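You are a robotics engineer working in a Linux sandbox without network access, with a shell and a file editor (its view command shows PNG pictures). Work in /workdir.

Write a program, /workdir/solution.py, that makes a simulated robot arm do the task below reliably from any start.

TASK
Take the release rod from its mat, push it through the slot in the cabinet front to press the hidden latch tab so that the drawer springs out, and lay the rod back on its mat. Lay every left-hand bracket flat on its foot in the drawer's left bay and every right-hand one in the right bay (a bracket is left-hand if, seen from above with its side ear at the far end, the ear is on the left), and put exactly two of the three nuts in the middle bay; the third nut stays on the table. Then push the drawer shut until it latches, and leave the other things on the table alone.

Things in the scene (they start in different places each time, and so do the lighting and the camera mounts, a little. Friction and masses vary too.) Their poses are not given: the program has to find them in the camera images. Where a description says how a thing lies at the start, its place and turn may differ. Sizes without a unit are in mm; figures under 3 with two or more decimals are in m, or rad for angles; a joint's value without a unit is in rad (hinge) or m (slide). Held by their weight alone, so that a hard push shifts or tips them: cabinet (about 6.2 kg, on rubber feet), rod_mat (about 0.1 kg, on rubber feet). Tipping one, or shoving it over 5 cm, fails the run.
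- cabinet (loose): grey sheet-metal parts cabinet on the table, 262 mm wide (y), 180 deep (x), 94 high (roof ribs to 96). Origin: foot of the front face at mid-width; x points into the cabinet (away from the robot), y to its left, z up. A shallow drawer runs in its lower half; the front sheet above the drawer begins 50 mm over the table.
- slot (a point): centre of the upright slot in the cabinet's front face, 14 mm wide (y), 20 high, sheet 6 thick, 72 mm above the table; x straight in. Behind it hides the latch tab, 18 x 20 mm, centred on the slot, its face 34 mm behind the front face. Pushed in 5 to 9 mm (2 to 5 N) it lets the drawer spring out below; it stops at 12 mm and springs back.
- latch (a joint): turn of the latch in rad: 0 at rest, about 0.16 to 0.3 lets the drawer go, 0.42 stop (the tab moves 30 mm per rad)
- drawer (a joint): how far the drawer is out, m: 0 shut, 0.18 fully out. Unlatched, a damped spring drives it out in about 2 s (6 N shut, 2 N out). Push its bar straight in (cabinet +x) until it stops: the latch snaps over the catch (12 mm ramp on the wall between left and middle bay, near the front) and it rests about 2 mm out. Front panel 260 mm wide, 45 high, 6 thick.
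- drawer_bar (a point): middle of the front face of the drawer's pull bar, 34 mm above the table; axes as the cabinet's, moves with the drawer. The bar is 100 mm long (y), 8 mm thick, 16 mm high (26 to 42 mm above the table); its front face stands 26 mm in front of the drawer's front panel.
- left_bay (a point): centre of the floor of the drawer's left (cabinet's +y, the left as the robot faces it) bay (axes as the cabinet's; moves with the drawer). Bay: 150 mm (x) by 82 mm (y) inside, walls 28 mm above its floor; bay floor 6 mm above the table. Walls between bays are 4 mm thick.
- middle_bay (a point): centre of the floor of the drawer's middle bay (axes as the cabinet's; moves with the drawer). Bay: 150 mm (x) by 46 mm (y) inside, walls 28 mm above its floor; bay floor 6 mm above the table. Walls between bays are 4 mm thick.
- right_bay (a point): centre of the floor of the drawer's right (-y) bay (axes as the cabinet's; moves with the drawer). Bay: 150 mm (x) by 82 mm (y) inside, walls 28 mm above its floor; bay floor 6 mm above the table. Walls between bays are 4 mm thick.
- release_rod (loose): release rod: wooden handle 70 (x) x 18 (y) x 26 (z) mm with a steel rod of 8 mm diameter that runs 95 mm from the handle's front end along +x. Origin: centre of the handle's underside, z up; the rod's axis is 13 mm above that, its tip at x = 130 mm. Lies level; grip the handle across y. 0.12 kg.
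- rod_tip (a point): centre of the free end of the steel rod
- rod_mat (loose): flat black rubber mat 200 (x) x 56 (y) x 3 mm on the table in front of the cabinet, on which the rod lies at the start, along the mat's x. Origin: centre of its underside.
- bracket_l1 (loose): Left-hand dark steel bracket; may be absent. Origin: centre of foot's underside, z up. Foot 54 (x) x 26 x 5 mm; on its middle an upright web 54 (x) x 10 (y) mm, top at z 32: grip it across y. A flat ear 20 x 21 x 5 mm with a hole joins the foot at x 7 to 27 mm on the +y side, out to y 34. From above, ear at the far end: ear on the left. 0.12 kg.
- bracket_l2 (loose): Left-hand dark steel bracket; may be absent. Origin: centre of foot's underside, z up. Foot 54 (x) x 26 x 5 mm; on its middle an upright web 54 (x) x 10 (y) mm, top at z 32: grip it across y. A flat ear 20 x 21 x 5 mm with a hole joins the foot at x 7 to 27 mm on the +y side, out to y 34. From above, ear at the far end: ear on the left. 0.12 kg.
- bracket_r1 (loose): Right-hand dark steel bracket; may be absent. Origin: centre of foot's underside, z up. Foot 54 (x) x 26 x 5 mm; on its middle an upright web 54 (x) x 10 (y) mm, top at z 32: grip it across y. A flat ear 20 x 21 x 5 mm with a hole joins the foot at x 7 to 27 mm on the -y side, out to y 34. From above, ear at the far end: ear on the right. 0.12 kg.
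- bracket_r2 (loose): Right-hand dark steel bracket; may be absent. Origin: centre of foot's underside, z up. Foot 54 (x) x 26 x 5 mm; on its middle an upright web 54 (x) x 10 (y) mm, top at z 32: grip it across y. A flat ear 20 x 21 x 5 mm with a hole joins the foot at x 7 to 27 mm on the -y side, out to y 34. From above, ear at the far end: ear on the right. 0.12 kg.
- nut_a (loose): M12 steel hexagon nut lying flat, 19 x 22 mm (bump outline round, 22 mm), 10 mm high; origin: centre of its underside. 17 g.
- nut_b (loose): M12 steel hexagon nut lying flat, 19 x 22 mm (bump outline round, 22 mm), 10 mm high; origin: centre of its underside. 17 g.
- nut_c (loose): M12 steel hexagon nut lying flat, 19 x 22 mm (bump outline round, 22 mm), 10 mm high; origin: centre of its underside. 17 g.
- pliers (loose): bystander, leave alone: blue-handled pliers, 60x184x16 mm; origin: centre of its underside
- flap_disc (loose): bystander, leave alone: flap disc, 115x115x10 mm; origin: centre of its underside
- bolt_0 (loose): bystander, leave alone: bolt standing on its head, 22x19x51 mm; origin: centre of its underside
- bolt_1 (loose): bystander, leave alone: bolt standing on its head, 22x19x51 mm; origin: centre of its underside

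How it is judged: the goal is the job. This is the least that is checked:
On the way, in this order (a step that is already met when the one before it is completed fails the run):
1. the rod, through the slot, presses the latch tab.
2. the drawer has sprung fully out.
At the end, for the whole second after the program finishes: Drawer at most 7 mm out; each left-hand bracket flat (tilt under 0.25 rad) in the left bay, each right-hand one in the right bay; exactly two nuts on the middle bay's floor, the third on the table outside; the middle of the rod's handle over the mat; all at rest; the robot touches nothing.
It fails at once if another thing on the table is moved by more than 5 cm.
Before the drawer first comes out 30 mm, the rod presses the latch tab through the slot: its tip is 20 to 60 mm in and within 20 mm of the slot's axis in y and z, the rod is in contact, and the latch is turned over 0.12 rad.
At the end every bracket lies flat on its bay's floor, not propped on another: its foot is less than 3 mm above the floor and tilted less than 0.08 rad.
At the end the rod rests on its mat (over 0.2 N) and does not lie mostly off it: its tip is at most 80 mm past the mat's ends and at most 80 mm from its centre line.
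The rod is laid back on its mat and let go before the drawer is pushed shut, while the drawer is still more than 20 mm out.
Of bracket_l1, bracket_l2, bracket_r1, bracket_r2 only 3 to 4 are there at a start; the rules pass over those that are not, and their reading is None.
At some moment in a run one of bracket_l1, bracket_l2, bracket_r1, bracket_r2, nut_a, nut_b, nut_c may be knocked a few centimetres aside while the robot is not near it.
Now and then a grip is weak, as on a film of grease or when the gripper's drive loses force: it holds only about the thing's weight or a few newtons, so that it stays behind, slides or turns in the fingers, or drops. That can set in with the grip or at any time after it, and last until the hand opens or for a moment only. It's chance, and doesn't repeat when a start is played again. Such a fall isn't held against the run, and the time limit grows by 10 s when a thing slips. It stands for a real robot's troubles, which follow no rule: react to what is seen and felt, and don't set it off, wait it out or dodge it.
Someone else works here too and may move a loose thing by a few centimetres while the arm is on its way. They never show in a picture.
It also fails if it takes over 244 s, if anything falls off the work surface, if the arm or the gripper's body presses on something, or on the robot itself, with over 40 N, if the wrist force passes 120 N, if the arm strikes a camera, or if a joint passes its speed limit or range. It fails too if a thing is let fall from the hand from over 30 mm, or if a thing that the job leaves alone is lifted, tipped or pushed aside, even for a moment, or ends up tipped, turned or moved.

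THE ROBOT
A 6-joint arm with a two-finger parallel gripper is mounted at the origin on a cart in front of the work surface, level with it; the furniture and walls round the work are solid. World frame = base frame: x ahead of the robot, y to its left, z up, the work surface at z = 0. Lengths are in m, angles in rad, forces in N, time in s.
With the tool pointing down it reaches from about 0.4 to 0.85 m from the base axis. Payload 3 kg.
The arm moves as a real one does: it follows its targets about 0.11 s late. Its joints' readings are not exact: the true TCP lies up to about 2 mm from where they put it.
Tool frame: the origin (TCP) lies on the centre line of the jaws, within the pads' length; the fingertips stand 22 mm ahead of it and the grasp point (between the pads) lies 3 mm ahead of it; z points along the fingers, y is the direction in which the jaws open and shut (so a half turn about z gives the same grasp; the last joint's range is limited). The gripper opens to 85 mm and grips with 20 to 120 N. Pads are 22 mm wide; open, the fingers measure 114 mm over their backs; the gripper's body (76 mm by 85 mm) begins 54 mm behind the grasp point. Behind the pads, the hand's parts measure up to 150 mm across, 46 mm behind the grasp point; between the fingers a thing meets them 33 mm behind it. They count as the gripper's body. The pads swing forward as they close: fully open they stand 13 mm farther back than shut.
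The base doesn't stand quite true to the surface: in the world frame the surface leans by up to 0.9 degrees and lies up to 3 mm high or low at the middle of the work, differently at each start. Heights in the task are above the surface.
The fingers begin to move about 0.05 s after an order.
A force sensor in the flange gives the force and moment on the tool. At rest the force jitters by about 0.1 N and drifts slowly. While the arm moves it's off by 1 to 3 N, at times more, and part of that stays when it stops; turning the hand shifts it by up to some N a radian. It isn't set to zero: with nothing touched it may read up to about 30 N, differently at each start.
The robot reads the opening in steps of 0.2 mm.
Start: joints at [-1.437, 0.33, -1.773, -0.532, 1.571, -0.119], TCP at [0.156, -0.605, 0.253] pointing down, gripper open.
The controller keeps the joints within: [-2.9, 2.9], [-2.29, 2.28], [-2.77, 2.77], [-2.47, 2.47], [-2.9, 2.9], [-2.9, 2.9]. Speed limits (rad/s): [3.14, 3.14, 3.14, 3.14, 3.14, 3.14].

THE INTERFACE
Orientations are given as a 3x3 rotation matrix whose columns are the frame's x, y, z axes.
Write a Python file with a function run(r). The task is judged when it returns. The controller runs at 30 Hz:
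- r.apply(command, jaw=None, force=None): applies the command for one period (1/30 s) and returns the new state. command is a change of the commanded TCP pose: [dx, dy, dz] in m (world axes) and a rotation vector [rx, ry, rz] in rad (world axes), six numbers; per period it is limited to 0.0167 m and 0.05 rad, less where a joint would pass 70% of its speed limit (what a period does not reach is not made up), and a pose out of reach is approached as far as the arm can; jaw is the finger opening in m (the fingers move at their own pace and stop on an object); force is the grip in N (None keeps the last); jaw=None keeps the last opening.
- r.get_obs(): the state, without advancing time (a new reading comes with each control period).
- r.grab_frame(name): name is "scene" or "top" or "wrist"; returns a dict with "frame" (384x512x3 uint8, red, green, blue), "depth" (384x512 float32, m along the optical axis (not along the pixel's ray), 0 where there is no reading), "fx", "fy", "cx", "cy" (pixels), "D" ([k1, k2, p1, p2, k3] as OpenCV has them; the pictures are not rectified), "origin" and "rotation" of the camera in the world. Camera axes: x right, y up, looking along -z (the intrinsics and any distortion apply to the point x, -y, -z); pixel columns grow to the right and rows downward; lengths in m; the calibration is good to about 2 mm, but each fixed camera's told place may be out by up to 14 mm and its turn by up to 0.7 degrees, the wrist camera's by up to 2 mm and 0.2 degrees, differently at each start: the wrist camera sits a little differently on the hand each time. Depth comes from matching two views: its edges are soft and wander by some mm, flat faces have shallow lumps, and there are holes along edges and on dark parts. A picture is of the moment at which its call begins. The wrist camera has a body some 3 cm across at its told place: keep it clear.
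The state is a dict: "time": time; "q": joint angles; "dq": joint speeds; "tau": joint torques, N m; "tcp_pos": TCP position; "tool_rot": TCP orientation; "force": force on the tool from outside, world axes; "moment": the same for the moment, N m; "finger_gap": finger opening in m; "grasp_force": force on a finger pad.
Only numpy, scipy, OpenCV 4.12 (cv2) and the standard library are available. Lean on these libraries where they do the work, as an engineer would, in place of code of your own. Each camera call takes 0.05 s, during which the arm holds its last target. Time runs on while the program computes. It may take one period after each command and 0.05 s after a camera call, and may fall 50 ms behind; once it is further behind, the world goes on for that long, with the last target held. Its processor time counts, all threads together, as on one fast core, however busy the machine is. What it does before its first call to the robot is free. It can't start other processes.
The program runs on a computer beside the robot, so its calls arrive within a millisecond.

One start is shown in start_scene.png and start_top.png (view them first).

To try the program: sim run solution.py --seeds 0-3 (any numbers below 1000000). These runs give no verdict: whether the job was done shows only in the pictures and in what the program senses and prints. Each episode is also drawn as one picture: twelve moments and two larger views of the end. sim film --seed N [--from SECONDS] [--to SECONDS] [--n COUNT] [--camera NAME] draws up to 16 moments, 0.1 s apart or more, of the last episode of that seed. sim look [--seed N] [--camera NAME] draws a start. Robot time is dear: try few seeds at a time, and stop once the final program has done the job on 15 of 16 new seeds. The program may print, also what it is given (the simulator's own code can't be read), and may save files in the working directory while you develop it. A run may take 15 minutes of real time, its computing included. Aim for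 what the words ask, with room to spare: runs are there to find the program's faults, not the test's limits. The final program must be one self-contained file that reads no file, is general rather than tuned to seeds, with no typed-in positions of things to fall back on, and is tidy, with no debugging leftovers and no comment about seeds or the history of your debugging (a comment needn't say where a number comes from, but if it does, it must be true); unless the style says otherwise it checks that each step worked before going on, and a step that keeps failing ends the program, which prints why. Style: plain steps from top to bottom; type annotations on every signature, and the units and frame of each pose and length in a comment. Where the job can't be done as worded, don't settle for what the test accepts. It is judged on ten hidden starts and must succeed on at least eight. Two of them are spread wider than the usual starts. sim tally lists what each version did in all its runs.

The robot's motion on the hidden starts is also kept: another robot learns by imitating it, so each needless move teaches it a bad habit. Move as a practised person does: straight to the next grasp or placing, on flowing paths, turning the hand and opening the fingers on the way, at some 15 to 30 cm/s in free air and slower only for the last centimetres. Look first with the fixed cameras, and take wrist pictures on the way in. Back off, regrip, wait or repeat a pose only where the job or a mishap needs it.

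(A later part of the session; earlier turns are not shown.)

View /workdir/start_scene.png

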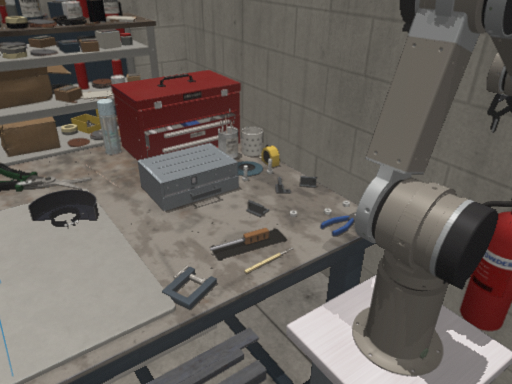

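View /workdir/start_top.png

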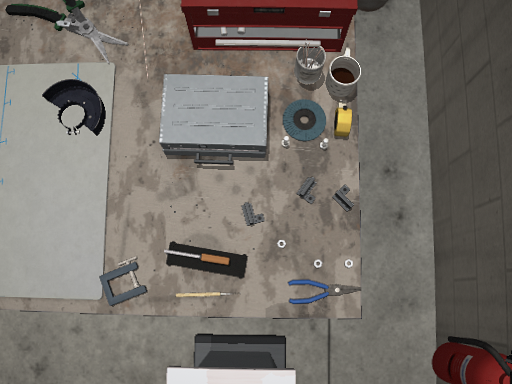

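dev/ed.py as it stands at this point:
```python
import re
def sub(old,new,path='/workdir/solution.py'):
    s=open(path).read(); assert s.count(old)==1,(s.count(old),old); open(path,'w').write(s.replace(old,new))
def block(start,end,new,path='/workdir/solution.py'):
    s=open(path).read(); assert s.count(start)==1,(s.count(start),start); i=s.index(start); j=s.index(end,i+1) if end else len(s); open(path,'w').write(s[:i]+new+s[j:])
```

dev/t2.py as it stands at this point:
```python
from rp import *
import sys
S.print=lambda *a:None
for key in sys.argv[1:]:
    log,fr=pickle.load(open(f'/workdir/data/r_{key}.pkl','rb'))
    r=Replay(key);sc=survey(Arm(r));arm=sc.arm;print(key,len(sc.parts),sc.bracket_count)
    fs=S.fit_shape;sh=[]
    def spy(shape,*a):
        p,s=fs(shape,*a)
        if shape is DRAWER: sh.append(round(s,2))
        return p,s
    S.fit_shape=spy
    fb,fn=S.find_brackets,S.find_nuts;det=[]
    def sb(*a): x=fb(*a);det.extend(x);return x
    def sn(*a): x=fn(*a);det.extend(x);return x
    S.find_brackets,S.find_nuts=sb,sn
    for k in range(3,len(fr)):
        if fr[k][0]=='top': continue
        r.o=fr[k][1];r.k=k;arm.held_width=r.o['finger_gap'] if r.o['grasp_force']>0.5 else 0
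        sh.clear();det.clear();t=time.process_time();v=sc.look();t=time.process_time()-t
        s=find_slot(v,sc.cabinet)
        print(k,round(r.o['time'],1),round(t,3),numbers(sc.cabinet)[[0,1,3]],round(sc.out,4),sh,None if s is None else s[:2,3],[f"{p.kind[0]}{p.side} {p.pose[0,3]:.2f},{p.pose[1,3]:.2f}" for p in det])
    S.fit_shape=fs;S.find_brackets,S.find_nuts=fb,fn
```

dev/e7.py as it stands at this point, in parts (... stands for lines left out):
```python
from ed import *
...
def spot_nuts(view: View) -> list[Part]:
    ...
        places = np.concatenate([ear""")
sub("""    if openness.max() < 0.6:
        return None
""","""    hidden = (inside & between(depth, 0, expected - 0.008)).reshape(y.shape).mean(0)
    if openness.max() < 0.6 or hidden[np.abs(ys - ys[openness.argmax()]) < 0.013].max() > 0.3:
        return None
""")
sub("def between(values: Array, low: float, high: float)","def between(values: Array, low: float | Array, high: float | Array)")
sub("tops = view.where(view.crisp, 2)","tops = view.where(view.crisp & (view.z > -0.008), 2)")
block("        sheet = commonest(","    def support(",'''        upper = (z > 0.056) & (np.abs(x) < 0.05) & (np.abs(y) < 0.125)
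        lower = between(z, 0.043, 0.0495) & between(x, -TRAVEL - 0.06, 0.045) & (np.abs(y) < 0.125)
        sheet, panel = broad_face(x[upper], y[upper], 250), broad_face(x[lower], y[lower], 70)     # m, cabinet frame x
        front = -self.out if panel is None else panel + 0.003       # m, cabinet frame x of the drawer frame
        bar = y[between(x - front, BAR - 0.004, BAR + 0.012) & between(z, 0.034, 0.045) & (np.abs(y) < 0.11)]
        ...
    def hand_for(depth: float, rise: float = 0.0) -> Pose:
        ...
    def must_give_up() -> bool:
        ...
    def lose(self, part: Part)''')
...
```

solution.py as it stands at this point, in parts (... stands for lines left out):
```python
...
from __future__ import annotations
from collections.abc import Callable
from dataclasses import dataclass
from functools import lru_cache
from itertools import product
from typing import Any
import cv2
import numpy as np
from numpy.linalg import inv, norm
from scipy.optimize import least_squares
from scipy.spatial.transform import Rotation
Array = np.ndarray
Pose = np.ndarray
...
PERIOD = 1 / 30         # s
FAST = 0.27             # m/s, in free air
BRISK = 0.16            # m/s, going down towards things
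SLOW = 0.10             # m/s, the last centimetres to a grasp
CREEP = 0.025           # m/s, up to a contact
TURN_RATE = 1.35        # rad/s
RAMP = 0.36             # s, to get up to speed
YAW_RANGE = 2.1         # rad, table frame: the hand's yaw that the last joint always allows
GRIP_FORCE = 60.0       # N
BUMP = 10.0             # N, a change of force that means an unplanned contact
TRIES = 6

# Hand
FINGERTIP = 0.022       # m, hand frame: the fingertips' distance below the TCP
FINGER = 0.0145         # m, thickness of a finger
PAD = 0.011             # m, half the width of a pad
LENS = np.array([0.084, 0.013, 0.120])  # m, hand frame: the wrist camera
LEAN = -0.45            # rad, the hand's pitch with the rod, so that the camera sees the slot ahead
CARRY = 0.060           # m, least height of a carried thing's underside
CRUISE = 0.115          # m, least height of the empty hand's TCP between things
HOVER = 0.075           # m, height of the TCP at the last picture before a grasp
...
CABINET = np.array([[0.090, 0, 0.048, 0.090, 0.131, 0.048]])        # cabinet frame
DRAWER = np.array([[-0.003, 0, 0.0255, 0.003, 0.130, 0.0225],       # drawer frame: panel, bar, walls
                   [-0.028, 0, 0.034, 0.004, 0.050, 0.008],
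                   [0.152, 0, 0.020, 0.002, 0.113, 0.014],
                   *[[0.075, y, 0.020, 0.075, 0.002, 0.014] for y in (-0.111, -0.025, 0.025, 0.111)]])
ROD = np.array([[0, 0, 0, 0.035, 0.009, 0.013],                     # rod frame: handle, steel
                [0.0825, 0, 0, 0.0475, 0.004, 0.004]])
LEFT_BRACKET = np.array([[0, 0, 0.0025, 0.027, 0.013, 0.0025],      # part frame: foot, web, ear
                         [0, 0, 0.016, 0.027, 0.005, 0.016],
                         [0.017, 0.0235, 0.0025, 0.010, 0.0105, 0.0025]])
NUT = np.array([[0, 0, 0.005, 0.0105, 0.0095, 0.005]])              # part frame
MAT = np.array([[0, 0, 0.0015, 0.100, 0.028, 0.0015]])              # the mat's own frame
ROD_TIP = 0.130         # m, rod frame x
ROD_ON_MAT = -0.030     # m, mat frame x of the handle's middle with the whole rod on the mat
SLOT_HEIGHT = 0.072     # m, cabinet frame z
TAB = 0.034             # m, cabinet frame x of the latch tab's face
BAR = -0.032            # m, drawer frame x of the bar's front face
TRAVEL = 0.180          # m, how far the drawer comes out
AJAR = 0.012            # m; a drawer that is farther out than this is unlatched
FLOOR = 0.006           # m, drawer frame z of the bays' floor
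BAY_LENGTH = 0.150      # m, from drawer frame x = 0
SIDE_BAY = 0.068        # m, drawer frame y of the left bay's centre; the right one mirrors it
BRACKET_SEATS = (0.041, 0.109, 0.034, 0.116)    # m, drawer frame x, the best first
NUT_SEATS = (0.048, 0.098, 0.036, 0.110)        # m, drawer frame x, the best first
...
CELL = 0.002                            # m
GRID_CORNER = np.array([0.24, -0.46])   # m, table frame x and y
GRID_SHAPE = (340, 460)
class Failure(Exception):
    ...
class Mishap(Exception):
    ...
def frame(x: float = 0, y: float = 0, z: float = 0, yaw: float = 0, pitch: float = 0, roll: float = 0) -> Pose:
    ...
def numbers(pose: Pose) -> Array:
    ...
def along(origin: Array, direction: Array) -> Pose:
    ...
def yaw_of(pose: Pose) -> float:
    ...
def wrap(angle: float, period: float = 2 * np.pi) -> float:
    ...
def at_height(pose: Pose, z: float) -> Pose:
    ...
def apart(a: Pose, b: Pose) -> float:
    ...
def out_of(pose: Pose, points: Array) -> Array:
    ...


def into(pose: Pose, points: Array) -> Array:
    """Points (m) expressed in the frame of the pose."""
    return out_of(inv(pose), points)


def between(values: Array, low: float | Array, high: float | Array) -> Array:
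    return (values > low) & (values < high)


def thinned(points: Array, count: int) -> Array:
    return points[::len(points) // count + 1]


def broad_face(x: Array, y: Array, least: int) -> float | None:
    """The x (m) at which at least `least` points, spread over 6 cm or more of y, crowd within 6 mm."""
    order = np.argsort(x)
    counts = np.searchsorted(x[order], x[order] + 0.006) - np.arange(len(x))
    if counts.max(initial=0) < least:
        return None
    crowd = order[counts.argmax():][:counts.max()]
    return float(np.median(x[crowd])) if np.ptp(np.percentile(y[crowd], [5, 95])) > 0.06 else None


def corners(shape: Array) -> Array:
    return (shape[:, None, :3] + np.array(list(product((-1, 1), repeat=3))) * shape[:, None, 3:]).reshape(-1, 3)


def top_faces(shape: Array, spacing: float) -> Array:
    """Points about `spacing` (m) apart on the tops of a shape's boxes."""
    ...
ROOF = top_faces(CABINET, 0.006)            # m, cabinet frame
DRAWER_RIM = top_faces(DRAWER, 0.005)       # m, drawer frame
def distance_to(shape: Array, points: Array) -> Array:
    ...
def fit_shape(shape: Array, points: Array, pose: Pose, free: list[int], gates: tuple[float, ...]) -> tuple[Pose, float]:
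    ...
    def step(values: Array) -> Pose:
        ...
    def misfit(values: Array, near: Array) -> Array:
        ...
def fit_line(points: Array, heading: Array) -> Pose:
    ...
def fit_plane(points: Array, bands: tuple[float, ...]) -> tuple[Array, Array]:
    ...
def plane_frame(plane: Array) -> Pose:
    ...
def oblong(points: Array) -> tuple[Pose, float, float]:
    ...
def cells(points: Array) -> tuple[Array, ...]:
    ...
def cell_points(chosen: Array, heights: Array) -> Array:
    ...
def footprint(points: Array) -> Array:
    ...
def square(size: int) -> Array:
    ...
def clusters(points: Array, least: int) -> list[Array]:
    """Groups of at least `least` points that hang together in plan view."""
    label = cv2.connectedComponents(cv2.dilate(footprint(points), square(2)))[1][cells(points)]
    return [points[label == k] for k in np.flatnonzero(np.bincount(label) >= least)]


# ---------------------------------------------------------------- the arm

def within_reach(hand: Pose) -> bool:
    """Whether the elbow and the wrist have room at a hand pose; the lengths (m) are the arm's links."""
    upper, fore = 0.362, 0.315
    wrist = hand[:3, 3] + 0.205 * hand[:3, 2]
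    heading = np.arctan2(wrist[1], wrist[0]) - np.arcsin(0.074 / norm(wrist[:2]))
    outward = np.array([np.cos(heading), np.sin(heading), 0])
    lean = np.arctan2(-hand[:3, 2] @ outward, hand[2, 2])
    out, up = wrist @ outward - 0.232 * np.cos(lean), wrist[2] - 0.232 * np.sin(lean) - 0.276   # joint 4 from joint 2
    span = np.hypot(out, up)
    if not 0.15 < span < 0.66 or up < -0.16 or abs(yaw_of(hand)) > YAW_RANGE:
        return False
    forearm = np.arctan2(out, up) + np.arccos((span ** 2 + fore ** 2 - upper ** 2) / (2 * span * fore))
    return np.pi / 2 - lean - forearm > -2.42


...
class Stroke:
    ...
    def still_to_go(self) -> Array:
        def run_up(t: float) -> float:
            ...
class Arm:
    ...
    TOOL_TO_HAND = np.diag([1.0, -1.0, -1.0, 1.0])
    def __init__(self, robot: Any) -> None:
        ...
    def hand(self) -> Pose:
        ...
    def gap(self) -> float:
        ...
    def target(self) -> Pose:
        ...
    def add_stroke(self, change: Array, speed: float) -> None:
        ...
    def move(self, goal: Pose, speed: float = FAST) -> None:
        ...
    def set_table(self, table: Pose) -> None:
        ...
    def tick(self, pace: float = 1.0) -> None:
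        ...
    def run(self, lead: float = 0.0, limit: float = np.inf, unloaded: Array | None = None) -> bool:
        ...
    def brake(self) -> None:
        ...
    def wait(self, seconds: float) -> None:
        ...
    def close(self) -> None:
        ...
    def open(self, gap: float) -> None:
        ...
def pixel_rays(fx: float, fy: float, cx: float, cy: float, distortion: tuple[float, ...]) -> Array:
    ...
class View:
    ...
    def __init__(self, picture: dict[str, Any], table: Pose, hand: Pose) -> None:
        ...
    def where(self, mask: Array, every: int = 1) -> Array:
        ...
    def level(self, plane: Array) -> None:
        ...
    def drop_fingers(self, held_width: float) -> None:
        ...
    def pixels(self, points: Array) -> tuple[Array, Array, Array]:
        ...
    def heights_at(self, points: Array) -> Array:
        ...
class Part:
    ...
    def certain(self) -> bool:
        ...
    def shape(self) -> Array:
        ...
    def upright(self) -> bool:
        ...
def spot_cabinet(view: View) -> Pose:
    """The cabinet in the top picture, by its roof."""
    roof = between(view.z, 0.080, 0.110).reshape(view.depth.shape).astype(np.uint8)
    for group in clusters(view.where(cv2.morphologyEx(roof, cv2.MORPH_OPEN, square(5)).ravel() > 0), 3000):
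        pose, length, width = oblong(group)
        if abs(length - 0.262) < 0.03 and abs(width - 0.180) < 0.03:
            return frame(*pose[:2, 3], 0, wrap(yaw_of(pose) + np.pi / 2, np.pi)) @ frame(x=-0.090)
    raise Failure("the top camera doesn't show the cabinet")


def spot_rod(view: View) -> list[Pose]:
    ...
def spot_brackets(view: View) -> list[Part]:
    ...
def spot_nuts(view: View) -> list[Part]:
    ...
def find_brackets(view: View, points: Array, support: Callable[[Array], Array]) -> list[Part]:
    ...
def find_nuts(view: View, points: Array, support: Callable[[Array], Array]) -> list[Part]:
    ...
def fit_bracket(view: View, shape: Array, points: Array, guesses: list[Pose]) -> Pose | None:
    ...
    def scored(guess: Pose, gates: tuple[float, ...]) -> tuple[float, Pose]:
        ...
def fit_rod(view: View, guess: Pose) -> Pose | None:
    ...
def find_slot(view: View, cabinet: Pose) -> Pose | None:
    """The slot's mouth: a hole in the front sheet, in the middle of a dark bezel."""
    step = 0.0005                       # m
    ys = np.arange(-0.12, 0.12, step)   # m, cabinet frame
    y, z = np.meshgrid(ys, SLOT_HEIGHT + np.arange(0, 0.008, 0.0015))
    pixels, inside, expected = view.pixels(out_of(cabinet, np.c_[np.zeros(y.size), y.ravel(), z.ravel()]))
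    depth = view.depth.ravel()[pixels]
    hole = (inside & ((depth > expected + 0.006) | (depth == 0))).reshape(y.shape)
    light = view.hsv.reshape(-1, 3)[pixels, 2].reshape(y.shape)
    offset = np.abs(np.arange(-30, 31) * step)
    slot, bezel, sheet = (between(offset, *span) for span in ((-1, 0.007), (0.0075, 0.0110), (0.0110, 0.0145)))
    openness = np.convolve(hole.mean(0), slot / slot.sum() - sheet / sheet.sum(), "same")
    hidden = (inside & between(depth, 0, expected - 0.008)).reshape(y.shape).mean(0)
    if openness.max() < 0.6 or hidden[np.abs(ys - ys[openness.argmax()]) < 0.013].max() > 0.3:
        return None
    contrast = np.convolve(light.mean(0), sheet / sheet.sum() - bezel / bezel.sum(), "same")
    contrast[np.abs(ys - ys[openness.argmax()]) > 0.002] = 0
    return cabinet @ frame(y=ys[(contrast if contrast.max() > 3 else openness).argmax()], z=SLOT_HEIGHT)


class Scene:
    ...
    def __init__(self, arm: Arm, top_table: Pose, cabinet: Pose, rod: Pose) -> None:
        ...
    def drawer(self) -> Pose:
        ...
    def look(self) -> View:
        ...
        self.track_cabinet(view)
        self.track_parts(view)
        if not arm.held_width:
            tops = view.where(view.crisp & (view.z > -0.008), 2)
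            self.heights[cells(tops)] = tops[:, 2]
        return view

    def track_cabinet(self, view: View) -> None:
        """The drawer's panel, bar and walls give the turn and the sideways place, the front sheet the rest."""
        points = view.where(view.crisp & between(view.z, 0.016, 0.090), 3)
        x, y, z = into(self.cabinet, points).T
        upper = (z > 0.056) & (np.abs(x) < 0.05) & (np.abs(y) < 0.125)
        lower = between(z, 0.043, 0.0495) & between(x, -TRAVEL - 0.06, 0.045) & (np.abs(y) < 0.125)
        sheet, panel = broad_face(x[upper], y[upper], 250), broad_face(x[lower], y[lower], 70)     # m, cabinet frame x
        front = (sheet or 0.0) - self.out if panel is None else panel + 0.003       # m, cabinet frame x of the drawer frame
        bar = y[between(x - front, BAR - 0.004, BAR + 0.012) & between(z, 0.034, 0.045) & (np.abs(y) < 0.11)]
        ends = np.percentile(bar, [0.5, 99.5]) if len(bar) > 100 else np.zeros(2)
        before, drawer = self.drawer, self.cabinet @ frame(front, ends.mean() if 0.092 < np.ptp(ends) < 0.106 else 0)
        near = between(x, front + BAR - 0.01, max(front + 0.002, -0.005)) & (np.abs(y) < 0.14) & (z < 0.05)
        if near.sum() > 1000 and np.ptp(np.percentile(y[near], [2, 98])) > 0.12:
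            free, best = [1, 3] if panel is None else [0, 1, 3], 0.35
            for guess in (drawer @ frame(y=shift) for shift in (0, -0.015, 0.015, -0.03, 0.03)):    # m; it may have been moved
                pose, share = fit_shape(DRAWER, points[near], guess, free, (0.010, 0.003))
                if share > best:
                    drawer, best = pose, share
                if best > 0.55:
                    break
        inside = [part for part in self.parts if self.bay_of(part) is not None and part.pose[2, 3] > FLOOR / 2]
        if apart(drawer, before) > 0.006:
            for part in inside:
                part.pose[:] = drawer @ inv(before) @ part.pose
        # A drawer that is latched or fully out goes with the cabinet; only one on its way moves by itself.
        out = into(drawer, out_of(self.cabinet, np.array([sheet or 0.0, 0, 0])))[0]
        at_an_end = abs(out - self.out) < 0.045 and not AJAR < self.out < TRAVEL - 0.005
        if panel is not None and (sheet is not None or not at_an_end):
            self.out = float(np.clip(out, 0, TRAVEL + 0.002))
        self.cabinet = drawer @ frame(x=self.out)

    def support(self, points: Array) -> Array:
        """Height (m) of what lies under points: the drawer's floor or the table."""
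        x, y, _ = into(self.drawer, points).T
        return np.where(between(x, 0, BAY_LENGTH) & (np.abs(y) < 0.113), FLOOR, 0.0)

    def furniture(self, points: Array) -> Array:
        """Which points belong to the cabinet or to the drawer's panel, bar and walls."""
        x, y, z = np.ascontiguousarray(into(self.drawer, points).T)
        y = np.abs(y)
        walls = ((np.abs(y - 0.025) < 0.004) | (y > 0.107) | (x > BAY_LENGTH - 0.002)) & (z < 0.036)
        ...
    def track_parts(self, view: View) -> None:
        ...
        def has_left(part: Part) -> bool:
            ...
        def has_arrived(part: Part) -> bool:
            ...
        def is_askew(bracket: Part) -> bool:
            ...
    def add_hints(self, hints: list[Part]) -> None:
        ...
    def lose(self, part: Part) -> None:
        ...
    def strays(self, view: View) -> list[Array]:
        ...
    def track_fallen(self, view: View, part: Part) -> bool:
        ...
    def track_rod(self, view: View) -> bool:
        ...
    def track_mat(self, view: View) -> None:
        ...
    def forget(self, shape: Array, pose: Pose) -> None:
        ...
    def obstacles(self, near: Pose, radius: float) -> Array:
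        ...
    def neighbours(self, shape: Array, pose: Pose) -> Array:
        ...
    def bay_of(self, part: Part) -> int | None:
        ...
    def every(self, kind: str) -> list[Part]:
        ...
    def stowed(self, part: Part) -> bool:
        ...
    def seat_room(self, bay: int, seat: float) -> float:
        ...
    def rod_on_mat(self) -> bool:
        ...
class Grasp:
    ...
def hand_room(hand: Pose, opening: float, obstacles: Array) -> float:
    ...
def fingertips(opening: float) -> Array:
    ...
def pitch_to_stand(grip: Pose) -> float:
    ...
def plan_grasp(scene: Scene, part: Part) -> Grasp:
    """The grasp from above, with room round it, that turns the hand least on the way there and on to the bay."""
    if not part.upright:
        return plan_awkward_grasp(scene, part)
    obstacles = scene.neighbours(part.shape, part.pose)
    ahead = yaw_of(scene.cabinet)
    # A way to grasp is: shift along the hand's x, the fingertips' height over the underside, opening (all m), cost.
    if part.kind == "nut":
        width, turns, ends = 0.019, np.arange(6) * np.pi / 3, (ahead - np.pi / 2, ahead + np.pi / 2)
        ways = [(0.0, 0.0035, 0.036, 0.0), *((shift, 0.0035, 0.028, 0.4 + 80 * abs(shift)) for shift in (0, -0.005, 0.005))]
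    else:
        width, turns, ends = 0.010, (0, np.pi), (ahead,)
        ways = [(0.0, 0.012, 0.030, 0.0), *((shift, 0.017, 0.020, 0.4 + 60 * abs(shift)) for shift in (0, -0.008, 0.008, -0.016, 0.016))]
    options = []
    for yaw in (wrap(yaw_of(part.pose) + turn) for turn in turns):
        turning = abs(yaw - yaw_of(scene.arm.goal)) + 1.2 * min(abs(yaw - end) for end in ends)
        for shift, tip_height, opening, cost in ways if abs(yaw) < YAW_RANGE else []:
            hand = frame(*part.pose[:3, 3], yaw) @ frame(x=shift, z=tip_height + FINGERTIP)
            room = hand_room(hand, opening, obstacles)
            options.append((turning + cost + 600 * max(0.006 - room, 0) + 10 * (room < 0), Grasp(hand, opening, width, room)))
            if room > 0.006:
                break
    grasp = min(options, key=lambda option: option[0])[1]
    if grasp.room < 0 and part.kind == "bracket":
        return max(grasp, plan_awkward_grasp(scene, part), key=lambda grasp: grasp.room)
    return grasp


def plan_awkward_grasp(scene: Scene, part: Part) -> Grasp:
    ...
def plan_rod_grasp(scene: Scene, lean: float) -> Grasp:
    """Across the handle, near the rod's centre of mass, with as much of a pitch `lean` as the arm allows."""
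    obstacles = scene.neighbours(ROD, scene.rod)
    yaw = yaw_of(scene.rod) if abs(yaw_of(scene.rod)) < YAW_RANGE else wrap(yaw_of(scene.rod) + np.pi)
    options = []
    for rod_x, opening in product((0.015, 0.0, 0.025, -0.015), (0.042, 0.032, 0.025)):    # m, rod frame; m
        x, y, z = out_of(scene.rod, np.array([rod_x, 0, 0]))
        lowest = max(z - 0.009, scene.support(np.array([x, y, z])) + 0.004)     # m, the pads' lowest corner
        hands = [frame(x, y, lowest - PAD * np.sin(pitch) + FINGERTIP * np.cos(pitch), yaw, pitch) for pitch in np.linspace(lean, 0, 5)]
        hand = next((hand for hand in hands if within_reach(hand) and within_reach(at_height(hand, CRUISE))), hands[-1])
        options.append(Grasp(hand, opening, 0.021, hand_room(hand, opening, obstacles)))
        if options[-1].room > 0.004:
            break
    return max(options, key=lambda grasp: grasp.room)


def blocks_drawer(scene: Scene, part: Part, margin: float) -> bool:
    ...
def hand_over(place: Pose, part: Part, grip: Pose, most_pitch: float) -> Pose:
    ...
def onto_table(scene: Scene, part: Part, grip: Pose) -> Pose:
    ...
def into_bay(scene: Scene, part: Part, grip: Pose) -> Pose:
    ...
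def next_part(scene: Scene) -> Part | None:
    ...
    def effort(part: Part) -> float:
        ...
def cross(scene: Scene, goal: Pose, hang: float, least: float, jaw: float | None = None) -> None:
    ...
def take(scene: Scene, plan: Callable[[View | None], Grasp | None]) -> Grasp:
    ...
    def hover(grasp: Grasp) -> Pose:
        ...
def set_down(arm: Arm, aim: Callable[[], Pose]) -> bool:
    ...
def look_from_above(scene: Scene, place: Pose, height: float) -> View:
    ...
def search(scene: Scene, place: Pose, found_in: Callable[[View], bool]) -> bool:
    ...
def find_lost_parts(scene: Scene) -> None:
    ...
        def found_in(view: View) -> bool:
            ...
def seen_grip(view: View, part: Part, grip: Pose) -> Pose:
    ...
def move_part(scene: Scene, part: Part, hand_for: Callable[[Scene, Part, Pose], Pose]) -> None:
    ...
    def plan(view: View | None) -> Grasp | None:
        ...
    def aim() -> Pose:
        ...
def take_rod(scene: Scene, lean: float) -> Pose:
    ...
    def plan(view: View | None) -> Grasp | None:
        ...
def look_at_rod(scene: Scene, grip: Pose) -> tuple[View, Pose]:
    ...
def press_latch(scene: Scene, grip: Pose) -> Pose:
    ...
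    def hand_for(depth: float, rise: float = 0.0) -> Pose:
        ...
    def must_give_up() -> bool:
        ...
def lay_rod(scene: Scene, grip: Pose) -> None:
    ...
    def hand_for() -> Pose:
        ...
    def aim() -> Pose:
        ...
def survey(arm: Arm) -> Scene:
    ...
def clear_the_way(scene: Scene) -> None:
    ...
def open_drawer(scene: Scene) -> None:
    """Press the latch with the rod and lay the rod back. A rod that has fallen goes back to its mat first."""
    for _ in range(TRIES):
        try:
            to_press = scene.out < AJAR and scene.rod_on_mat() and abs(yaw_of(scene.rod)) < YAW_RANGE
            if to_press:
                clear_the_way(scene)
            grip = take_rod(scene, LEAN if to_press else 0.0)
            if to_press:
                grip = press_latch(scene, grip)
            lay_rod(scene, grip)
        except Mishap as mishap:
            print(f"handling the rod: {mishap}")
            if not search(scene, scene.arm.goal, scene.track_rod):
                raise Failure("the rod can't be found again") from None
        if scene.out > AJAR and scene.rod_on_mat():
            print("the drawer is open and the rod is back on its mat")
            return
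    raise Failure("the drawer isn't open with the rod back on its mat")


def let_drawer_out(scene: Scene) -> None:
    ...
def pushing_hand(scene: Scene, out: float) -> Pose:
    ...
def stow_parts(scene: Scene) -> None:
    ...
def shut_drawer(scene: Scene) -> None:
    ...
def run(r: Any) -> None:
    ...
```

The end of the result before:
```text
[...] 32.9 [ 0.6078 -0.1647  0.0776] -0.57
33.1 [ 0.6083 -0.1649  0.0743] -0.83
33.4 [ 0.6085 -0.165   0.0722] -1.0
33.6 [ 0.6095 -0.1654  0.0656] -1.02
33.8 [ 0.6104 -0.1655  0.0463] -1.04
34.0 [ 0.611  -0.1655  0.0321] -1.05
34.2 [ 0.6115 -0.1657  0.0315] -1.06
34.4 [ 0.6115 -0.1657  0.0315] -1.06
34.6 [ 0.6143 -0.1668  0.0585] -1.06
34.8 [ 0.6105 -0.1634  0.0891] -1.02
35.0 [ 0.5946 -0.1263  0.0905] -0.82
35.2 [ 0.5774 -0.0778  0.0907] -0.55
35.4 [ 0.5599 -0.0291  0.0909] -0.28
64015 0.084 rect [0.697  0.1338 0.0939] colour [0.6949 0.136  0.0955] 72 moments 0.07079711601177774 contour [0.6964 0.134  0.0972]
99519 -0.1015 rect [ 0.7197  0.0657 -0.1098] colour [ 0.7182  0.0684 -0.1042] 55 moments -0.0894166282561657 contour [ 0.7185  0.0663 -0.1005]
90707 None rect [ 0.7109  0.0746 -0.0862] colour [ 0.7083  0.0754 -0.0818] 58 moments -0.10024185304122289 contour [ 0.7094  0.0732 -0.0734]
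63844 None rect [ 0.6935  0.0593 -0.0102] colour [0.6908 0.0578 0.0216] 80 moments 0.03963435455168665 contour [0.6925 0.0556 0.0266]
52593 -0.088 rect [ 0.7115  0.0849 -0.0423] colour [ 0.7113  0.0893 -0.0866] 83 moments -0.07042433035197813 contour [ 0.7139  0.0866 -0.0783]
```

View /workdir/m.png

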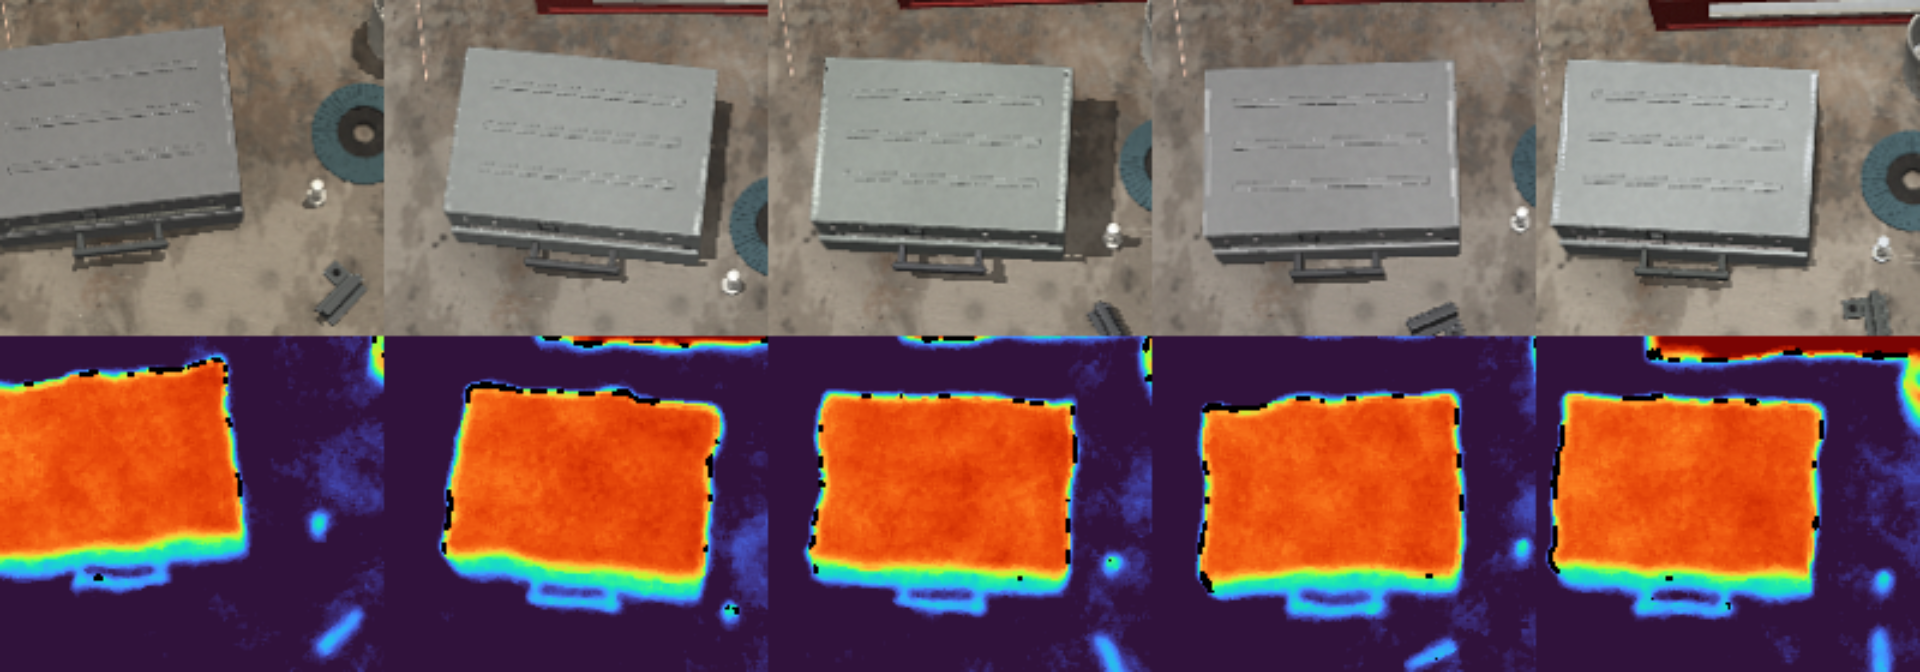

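```bash
cd /workdir/dev; cat > e8.py <<'E'
from ed import *
block("def broad_face(","def corners",'''def broad_face(points: Array, least: int) -> Pose | None:
    """The face across x, 6 cm or more wide, on which at least `least` points (m) crowd; its pose at y = 0."""
    x, y, _ = points[np.argsort(points[:, 0])].T
    counts = np.searchsorted(x, x + 0.006) - np.arange(len(x))
    if counts.max(initial=0) < least:
        return None
    line = np.array([0.0, x[counts.argmax()] + 0.003])
    for band in (0.008, 0.006, 0.005):      # m
        on = np.abs(x - np.polyval(line, y)) < band
        width = np.ptp(np.percentile(y[on], [5, 95]))
        line = np.polyfit(y[on], x[on], 1) if width > 0.12 else np.array([0.0, np.median(x[on])])
    return frame(x=line[1], yaw=-np.arctan(line[0])) if width > 0.06 else None


''')
block("    def track_cabinet(","    def support(",'''    def track_cabinet(self, view: View) -> None:
        """The drawer's panel, bar and walls give the turn and the sideways place, the front sheet the rest."""
        points = view.where(view.crisp & between(view.z, 0.016, 0.090), 3)
        local = into(self.cabinet, points)      # m, cabinet frame, as are the sheet and the panel
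        x, y, z = np.ascontiguousarray(local.T)
        sheet = broad_face(local[(z > 0.056) & (np.abs(x) < 0.05) & (np.abs(y) < 0.125)], 250)
        panel = broad_face(local[between(z, 0.043, 0.0495) & between(x, -TRAVEL - 0.06, 0.045) & (np.abs(y) < 0.125)], 70)
        face = self.cabinet if sheet is None else self.cabinet @ sheet
        drawer = face @ frame(x=-self.out) if panel is None else self.cabinet @ panel @ frame(x=0.003)

        x, y, z = np.ascontiguousarray(into(drawer, points).T)
        bar = y[between(x, BAR - 0.004, BAR + 0.012) & between(z, 0.034, 0.045) & (np.abs(y) < 0.11)]
        ends = np.percentile(bar, [0.5, 99.5]) if len(bar) > 100 else np.zeros(2)
        if 0.092 < np.ptp(ends) < 0.106:
            drawer = drawer @ frame(y=ends.mean())
        near = between(x, BAR - 0.01, max(-into(face, drawer[:3, 3])[0] - 0.005, 0.002)) & (np.abs(y) < 0.14) & (z < 0.05)
        if near.sum() > 1000 and np.ptp(np.percentile(y[near], [2, 98])) > 0.12:
            free, best = [1, 3] if panel is None else [0, 1, 3], 0.35
            for guess in [drawer @ frame(y=shift) for shift in (0, -0.015, 0.015, -0.03, 0.03)]:    # m; it may have been moved
                pose, share = fit_shape(DRAWER, points[near], guess, free, (0.010, 0.003))
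                if share > best:
                    drawer, best = pose, share
                if best > 0.55:
                    break

        if apart(drawer, self.drawer) > 0.006:      # what stands in the drawer goes with it
            for part in self.parts:
                if self.bay_of(part) is not None and part.pose[2, 3] > FLOOR / 2:
                    part.pose[:] = drawer @ inv(self.drawer) @ part.pose
        out = into(drawer, face[:3, 3])[0]
        at_an_end = abs(out - self.out) < 0.045 and not AJAR < self.out < TRAVEL - 0.005
        if panel is not None and (sheet is not None or not at_an_end):      # else the cabinet has gone with it
            self.out = float(np.clip(out, 0, TRAVEL + 0.002))
        self.cabinet = drawer @ frame(x=self.out)

''')
block("            return frame(*pose[:2, 3], 0, wrap(yaw_of(pose) + np.pi / 2","    raise Failure(\"the top camera doesn't show the cabinet",'''            rough = frame(*pose[:2, 3], 0, wrap(yaw_of(pose) + np.pi / 2, np.pi)) @ frame(x=-0.090)
            patch = cv2.morphologyEx(footprint(group), cv2.MORPH_CLOSE, square(5))
            outline = cell_points(patch > cv2.erode(patch, square(3)), np.zeros(GRID_SHAPE))
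            return fit_shape(CABINET * [1, 1, 0, 1, 1, 1], outline, rough, [0, 1, 3], (0.02, 0.02, 0.01))[0]
''')
block("    ys = np.arange(-0.12, 0.12","    contrast = np.convolve",'''    ys = np.arange(-0.11, 0.11, step)   # m, cabinet frame
    y, z = np.meshgrid(ys, SLOT_HEIGHT + np.arange(0, 0.008, 0.0015))
    pixels, inside, expected = view.pixels(out_of(cabinet, np.c_[np.zeros(y.size), y.ravel(), z.ravel()]))
    behind = np.where(view.depth.ravel()[pixels] > 0, view.depth.ravel()[pixels] - expected, 1.0)   # m, behind the sheet
    rows = np.maximum(inside.reshape(y.shape).sum(0), 3)
    hole, solid, hidden = ((inside & test).reshape(y.shape).sum(0) / rows
                           for test in (behind > 0.006, np.abs(behind) < 0.005, behind < -0.008))
    light = (view.hsv.reshape(-1, 3)[pixels, 2] * inside).reshape(y.shape).sum(0) / rows
    offset = np.abs(np.arange(-30, 31) * step)
    slot, bezel, sheet = (between(offset, *span) for span in ((-1, 0.007), (0.0075, 0.0110), (0.0110, 0.0145)))
    openness = np.convolve(hole, slot / slot.sum(), "same") * (np.convolve(solid, sheet / sheet.sum(), "same") > 0.8)
    if openness.max() < 0.65 or hidden[np.abs(ys - ys[openness.argmax()]) < 0.013].max() > 0.3:
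        return None
''')
sub("np.convolve(light.mean(0), sheet","np.convolve(light, sheet")
sub("def between(values: Array, low: float | Array, high: float | Array)","def between(values: Array, low: float, high: float)")
sub("def within_reach(",'''def last_joint(hand: Pose) -> float:
    """About the angle of the arm's last joint at a hand pose."""
    x, y, _ = hand[:3, 3] + 0.205 * hand[:3, 2]     # m, the wrist
    return float(np.arctan2(y, x) - np.arcsin(0.074 / np.hypot(x, y)) - yaw_of(hand))


def within_reach(''')
sub("""    heading = np.arctan2(wrist[1], wrist[0]) - np.arcsin(0.074 / norm(wrist[:2]))
""","""    heading = last_joint(hand) + yaw_of(hand)
""")
sub("or up < -0.16 or abs(yaw_of(hand)) > YAW_RANGE:","or up < -0.16 or abs(last_joint(hand)) > 2.7 or abs(yaw_of(hand)) > 2.6:")
block("        turning = abs(yaw - yaw_of(scene.arm.goal))","            hand = frame(*part.pose[:3, 3], yaw)",'''        twist = max(abs(last_joint(frame(*part.pose[:3, 3], yaw))), abs(yaw))
        turning = abs(yaw - yaw_of(scene.arm.goal)) + 1.2 * min(abs(yaw - end) for end in ends) + 12 * max(twist - 2.4, 0)
        for shift, tip_height, opening, cost in ways if twist < 2.8 else []:
''')
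sub("YAW_RANGE = 2.1         # rad, table frame: the hand's yaw that the last joint always allows","ROD_YAW = 2.2           # rad, the most that the hand is turned to take the rod tip first")
sub("if abs(yaw_of(scene.rod)) < YAW_RANGE else","if abs(yaw_of(scene.rod)) < ROD_YAW else")
sub("abs(yaw_of(scene.rod)) < YAW_RANGE\n","abs(yaw_of(scene.rod)) < ROD_YAW\n")
E
python3 e8.py; python3 t2.py 90707 63844 52593 64015 99519| cut -c1-110 | awk '$0 !~ /\[\] None/'
```

```text
90707 7 4
5 6.2 0.046 [ 0.7146  0.0593 -0.0925] 0.0018 [0.96] [0.7169 0.0842] []
6 6.9 0.043 [ 0.7144  0.0609 -0.0916] 0.0017 [0.96] [0.7167 0.0858] []
7 9.2 0.047 [ 0.7143  0.0609 -0.0888] 0.1299 [0.99] [0.7165 0.0858] []
8 10.5 0.045 [ 0.7142  0.0593 -0.0893] 0.1793 [0.95] None []
11 15.5 0.04 [ 0.7148  0.06   -0.0868] 0.1793 [0.93] None []
14 21.4 0.045 [ 0.7154  0.0603 -0.0885] 0.1799 [0.93] None ['n0 0.58,0.07']
15 23.7 0.045 [ 0.7153  0.0604 -0.0899] 0.1799 [0.95] None ['b-1 0.60,-0.10', 'n0 0.58,0.07', 'n0 0.63,0.07']
16 24.1 0.037 [ 0.7158  0.0602 -0.0944] 0.1799 [0.94] None ['b-1 0.60,-0.11', 'n0 0.63,0.07']
17 25.8 0.039 [ 0.7146  0.0607 -0.09  ] 0.1799 [0.96] None ['n0 0.58,0.07', 'n0 0.63,0.07']
18 28.1 0.033 [ 0.7147  0.0615 -0.0902] 0.1799 [0.79] None ['b1 0.59,-0.20']
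20 31.1 0.041 [ 0.7134  0.0606 -0.0898] 0.1799 [0.86] None ['b-1 0.57,0.00', 'n0 0.58,0.07', 'n0 0.63,0.07']
23 37.7 0.037 [ 0.7134  0.061  -0.0899] 0.1799 [0.9] None []
26 43.4 0.042 [ 0.7135  0.0624 -0.0813] 0.1799 [0.81] None ['n0 0.63,0.07']
27 45.5 0.067 [ 0.7139  0.0604 -0.0901] 0.1799 [0.75] None ['b-1 0.57,-0.00', 'b1 0.58,0.14', 'b-1 0.64,-0.01'
28 45.7 0.057 [ 0.7136  0.0595 -0.0926] 0.1799 [0.67] None ['b-1 0.57,-0.00', 'b1 0.58,0.14', 'n0 0.58,0.07', 
29 49.5 0.043 [ 0.714   0.0641 -0.103 ] 0.0015 [0.9] None []
63844 6 3
8 13.2 0.038 [0.6805 0.0873 0.0094] 0.0018 [0.97] [0.6803 0.1128] []
9 14.0 0.051 [0.6803 0.0883 0.009 ] 0.0018 [0.96] [0.6801 0.1128] []
10 16.3 0.052 [0.6803 0.0874 0.0104] 0.1352 [1.0] None []
11 17.6 0.035 [0.6803 0.088  0.0147] 0.1802 [0.92] None []
14 22.4 0.034 [0.6802 0.088  0.0125] 0.1802 [0.95] None []
17 28.2 0.043 [0.6802 0.088  0.0086] 0.1804 [0.95] None ['n0 0.55,0.09']
20 35.4 0.036 [0.6811 0.0873 0.0089] 0.1804 [0.94] None ['b1 0.54,-0.12', 'n0 0.54,0.09', 'n0 0.60,0.08']
21 37.5 0.062 [0.6815 0.0874 0.0105] 0.1804 [0.83] None ['b1 0.54,-0.12', 'b-1 0.54,0.02', 'n0 0.54,0.09', 'n0
22 37.9 0.032 [0.6815 0.0873 0.0103] 0.1804 [0.75] None ['b1 0.54,-0.12', 'b-1 0.54,0.02', 'b-1 0.56,-0.23']
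23 40.2 0.037 [0.6805 0.0871 0.0112] 0.1804 [0.95] None ['b-1 0.54,0.03', 'n0 0.60,0.09']
26 46.0 0.04 [0.6805 0.088  0.0086] 0.1804 [0.88] None ['n0 0.54,0.10', 'n0 0.60,0.08']
27 48.1 0.066 [0.6808 0.0873 0.0106] 0.1804 [0.8] None ['b1 0.54,0.15', 'b-1 0.54,0.02', 'b-1 0.61,0.01', 'n0 
28 48.3 0.063 [0.6805 0.0863 0.0069] 0.1804 [0.73] None ['b-1 0.54,0.02', 'b1 0.54,0.15', 'n0 0.54,0.09', 'n0 
29 51.9 0.046 [0.6805 0.0884 0.0149] 0.0025 [0.9] None []
52593 7 4
8 11.1 0.045 [ 0.7246  0.085  -0.0891] 0.0016 [0.96] [0.7268 0.1104] []
9 11.8 0.046 [ 0.7243  0.0855 -0.0894] 0.0017 [0.95] [0.7266 0.1104] []
10 14.1 0.045 [ 0.7242  0.085  -0.0909] 0.1064 [0.92] [0.7265 0.1104] []
11 15.4 0.043 [ 0.7242  0.0854 -0.0893] 0.1812 [0.95] None []
14 21.1 0.063 [ 0.724   0.0856 -0.0887] 0.1812 [0.93] None []
17 27.1 0.064 [ 0.7228  0.0861 -0.0884] 0.1804 [0.94] None ['n0 0.59,0.10']
20 32.6 0.058 [ 0.7234  0.0858 -0.0872] 0.1804 [0.95] None ['n0 0.59,0.10', 'n0 0.64,0.09']
23 37.5 0.042 [ 0.7228  0.0852 -0.0873] 0.1804 [0.87] None ['b-1 0.58,0.02', 'n0 0.64,0.09']
26 43.3 0.039 [ 0.7229  0.0864 -0.0881] 0.1804 [0.87] None ['n0 0.59,0.10', 'n0 0.64,0.09']
29 49.7 0.036 [ 0.7227  0.0849 -0.0884] 0.1804 [0.71] None ['b-1 0.58,0.02', 'b-1 0.65,0.03']
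33 55.9 0.049 [ 0.7233  0.0854 -0.0877] 0.1804 [0.63] None ['b-1 0.58,0.02', 'b1 0.59,0.16', 'b-1 0.65,0.03', 
34 56.1 0.046 [ 0.7233  0.085  -0.0871] 0.1804 [0.68] None ['b-1 0.58,0.02', 'b1 0.59,0.16', 'n0 0.59,0.09']
35 60.2 0.044 [ 0.7234  0.085  -0.0903] 0.0775 [0.72] [0.7257 0.1109] ['b-1 0.68,0.02', 'b1 0.69,0.15', 'n0 0.
36 61.1 0.049 [ 0.7234  0.0851 -0.0804] 0.1654 [0.67] None ['b-1 0.59,0.02', 'b1 0.60,0.16', 'n0 0.60,0.09']
37 64.5 0.051 [ 0.7235  0.0862 -0.1007] 0.0024 [0.91] None []
64015 6 3
8 11.2 0.041 [0.7065 0.117  0.0836] 0.0016 [0.94] [0.7044 0.1414] []
9 11.9 0.036 [0.7066 0.1178 0.0831] 0.0016 [0.96] [0.7046 0.1422] []
10 14.2 0.04 [0.7066 0.1175 0.0838] 0.1267 [1.0] [0.7046 0.1419] []
11 15.5 0.038 [0.7068 0.1158 0.0863] 0.1811 [0.92] None []
14 20.5 0.043 [0.7067 0.1161 0.0874] 0.1811 [0.94] None []
17 26.4 0.031 [0.7056 0.116  0.0841] 0.1796 [0.93] None ['n0 0.57,0.10']
18 29.4 0.035 [0.7077 0.1169 0.0842] 0.1796 [0.96] None ['b1 0.53,-0.09', 'b1 0.63,-0.11']
19 29.7 0.038 [0.7077 0.117  0.0866] 0.1796 [0.98] None ['b1 0.53,-0.09', 'b1 0.63,-0.12']
20 32.1 0.036 [0.7066 0.117  0.0845] 0.1796 [0.97] None ['n0 0.62,0.11']
21 34.7 0.037 [0.7066 0.1175 0.0962] 0.1796 [1.0] None ['b1 0.63,-0.11']
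23 37.5 0.027 [0.7065 0.1176 0.0846] 0.1796 [0.97] None []
26 43.7 0.029 [0.7075 0.1171 0.0866] 0.1796 [0.94] None ['n0 0.58,0.10', 'n0 0.63,0.11']
27 45.6 0.031 [0.7069 0.1167 0.085 ] 0.1796 [0.76] None ['b1 0.56,0.18', 'b-1 0.58,0.03', 'b1 0.63,0.17', 'n0 
28 45.8 0.034 [0.7064 0.1167 0.0865] 0.1796 [0.7] None ['b1 0.56,0.18', 'b-1 0.58,0.03', 'n0 0.57,0.10', 'n0 0
29 48.6 0.034 [0.7064 0.1175 0.0857] 0.0734 [0.7] None ['b1 0.66,0.19', 'b-1 0.68,0.04', 'n0 0.68,0.11']
30 49.6 0.035 [0.7064 0.117  0.0885] 0.1663 [0.67] None ['b1 0.57,0.18', 'b-1 0.58,0.03', 'n0 0.58,0.10']
31 52.8 0.03 [0.7063 0.1181 0.0744] 0.0011 [0.9] None []
99519 7 4
8 10.6 0.031 [ 0.7116  0.0676 -0.1014] 0.0017 [0.95] [0.7142 0.0925] []
9 11.2 0.033 [ 0.7114  0.0685 -0.1024] 0.0018 [0.93] [0.7139 0.0928] []
10 13.6 0.036 [ 0.7113  0.0675 -0.1054] 0.1325 [1.0] [0.7139 0.0928] []
11 15.0 0.031 [ 0.7113  0.0678 -0.0991] 0.1792 [0.93] None []
12 17.2 0.031 [ 0.7117  0.0657 -0.105 ] 0.1792 [0.97] None ['n0 0.42,-0.07']
14 19.9 0.035 [ 0.7116  0.0673 -0.1021] 0.1792 [0.91] None []
17 25.5 0.035 [ 0.7126  0.0677 -0.1016] 0.1806 [0.93] None ['n0 0.58,0.08']
18 28.0 0.043 [ 0.7124  0.068  -0.1021] 0.1806 [0.93] None ['b1 0.52,-0.11', 'n0 0.54,-0.20', 'n0 0.58,0.08']
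20 30.7 0.035 [ 0.7109  0.0674 -0.1029] 0.1806 [0.97] None ['n0 0.63,0.07']
26 38.9 0.038 [ 0.7117  0.0683 -0.1015] 0.1806 [0.91] None ['n0 0.58,0.08', 'n0 0.63,0.07']
29 44.4 0.031 [ 0.7117  0.0688 -0.0998] 0.1806 [0.83] None ['n0 0.58,0.08', 'n0 0.63,0.07']
30 46.5 0.046 [ 0.7113  0.0679 -0.1024] 0.1806 [0.79] None ['b-1 0.55,0.01', 'b1 0.58,0.14', 'b-1 0.63,0.01', 
31 46.7 0.042 [ 0.7111  0.0673 -0.1017] 0.1806 [0.7] None ['b-1 0.55,0.01', 'b1 0.58,0.14', 'n0 0.58,0.08', 'n
32 47.3 0.044 [ 0.7114  0.0676 -0.1023] 0.1806 [0.7] None ['b-1 0.55,0.01', 'b1 0.58,0.14', 'n0 0.58,0.08', 'n
33 47.7 0.049 [ 0.7114  0.0675 -0.103 ] 0.1806 [0.73] None ['b-1 0.55,0.01', 'b1 0.58,0.14', 'b-1 0.63,0.01', 
34 48.9 0.048 [ 0.7115  0.0676 -0.1028] 0.1806 [0.74] None ['b-1 0.63,0.01', 'n0 0.58,0.08', 'n0 0.63,0.07']
35 50.8 0.052 [ 0.7114  0.0679 -0.1024] 0.1806 [0.75] None ['b-1 0.57,0.01', 'b1 0.58,0.14', 'b-1 0.63,0.01', 
36 51.0 0.052 [ 0.7111  0.0675 -0.1013] 0.1806 [0.72] None ['b-1 0.56,0.01', 'b1 0.58,0.14', 'n0 0.58,0.08', '
37 53.8 0.036 [ 0.7112  0.068  -0.1007] 0.0737 [0.69] None ['b-1 0.67,-0.00', 'b1 0.68,0.13', 'n0 0.68,0.07']
38 54.7 0.044 [ 0.7112  0.068  -0.0914] 0.1654 [0.71] None ['b-1 0.58,0.01', 'b1 0.59,0.14', 'n0 0.59,0.08']
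39 57.9 0.036 [ 0.7112  0.0687 -0.0893] 0.002 [0.9] None []
```

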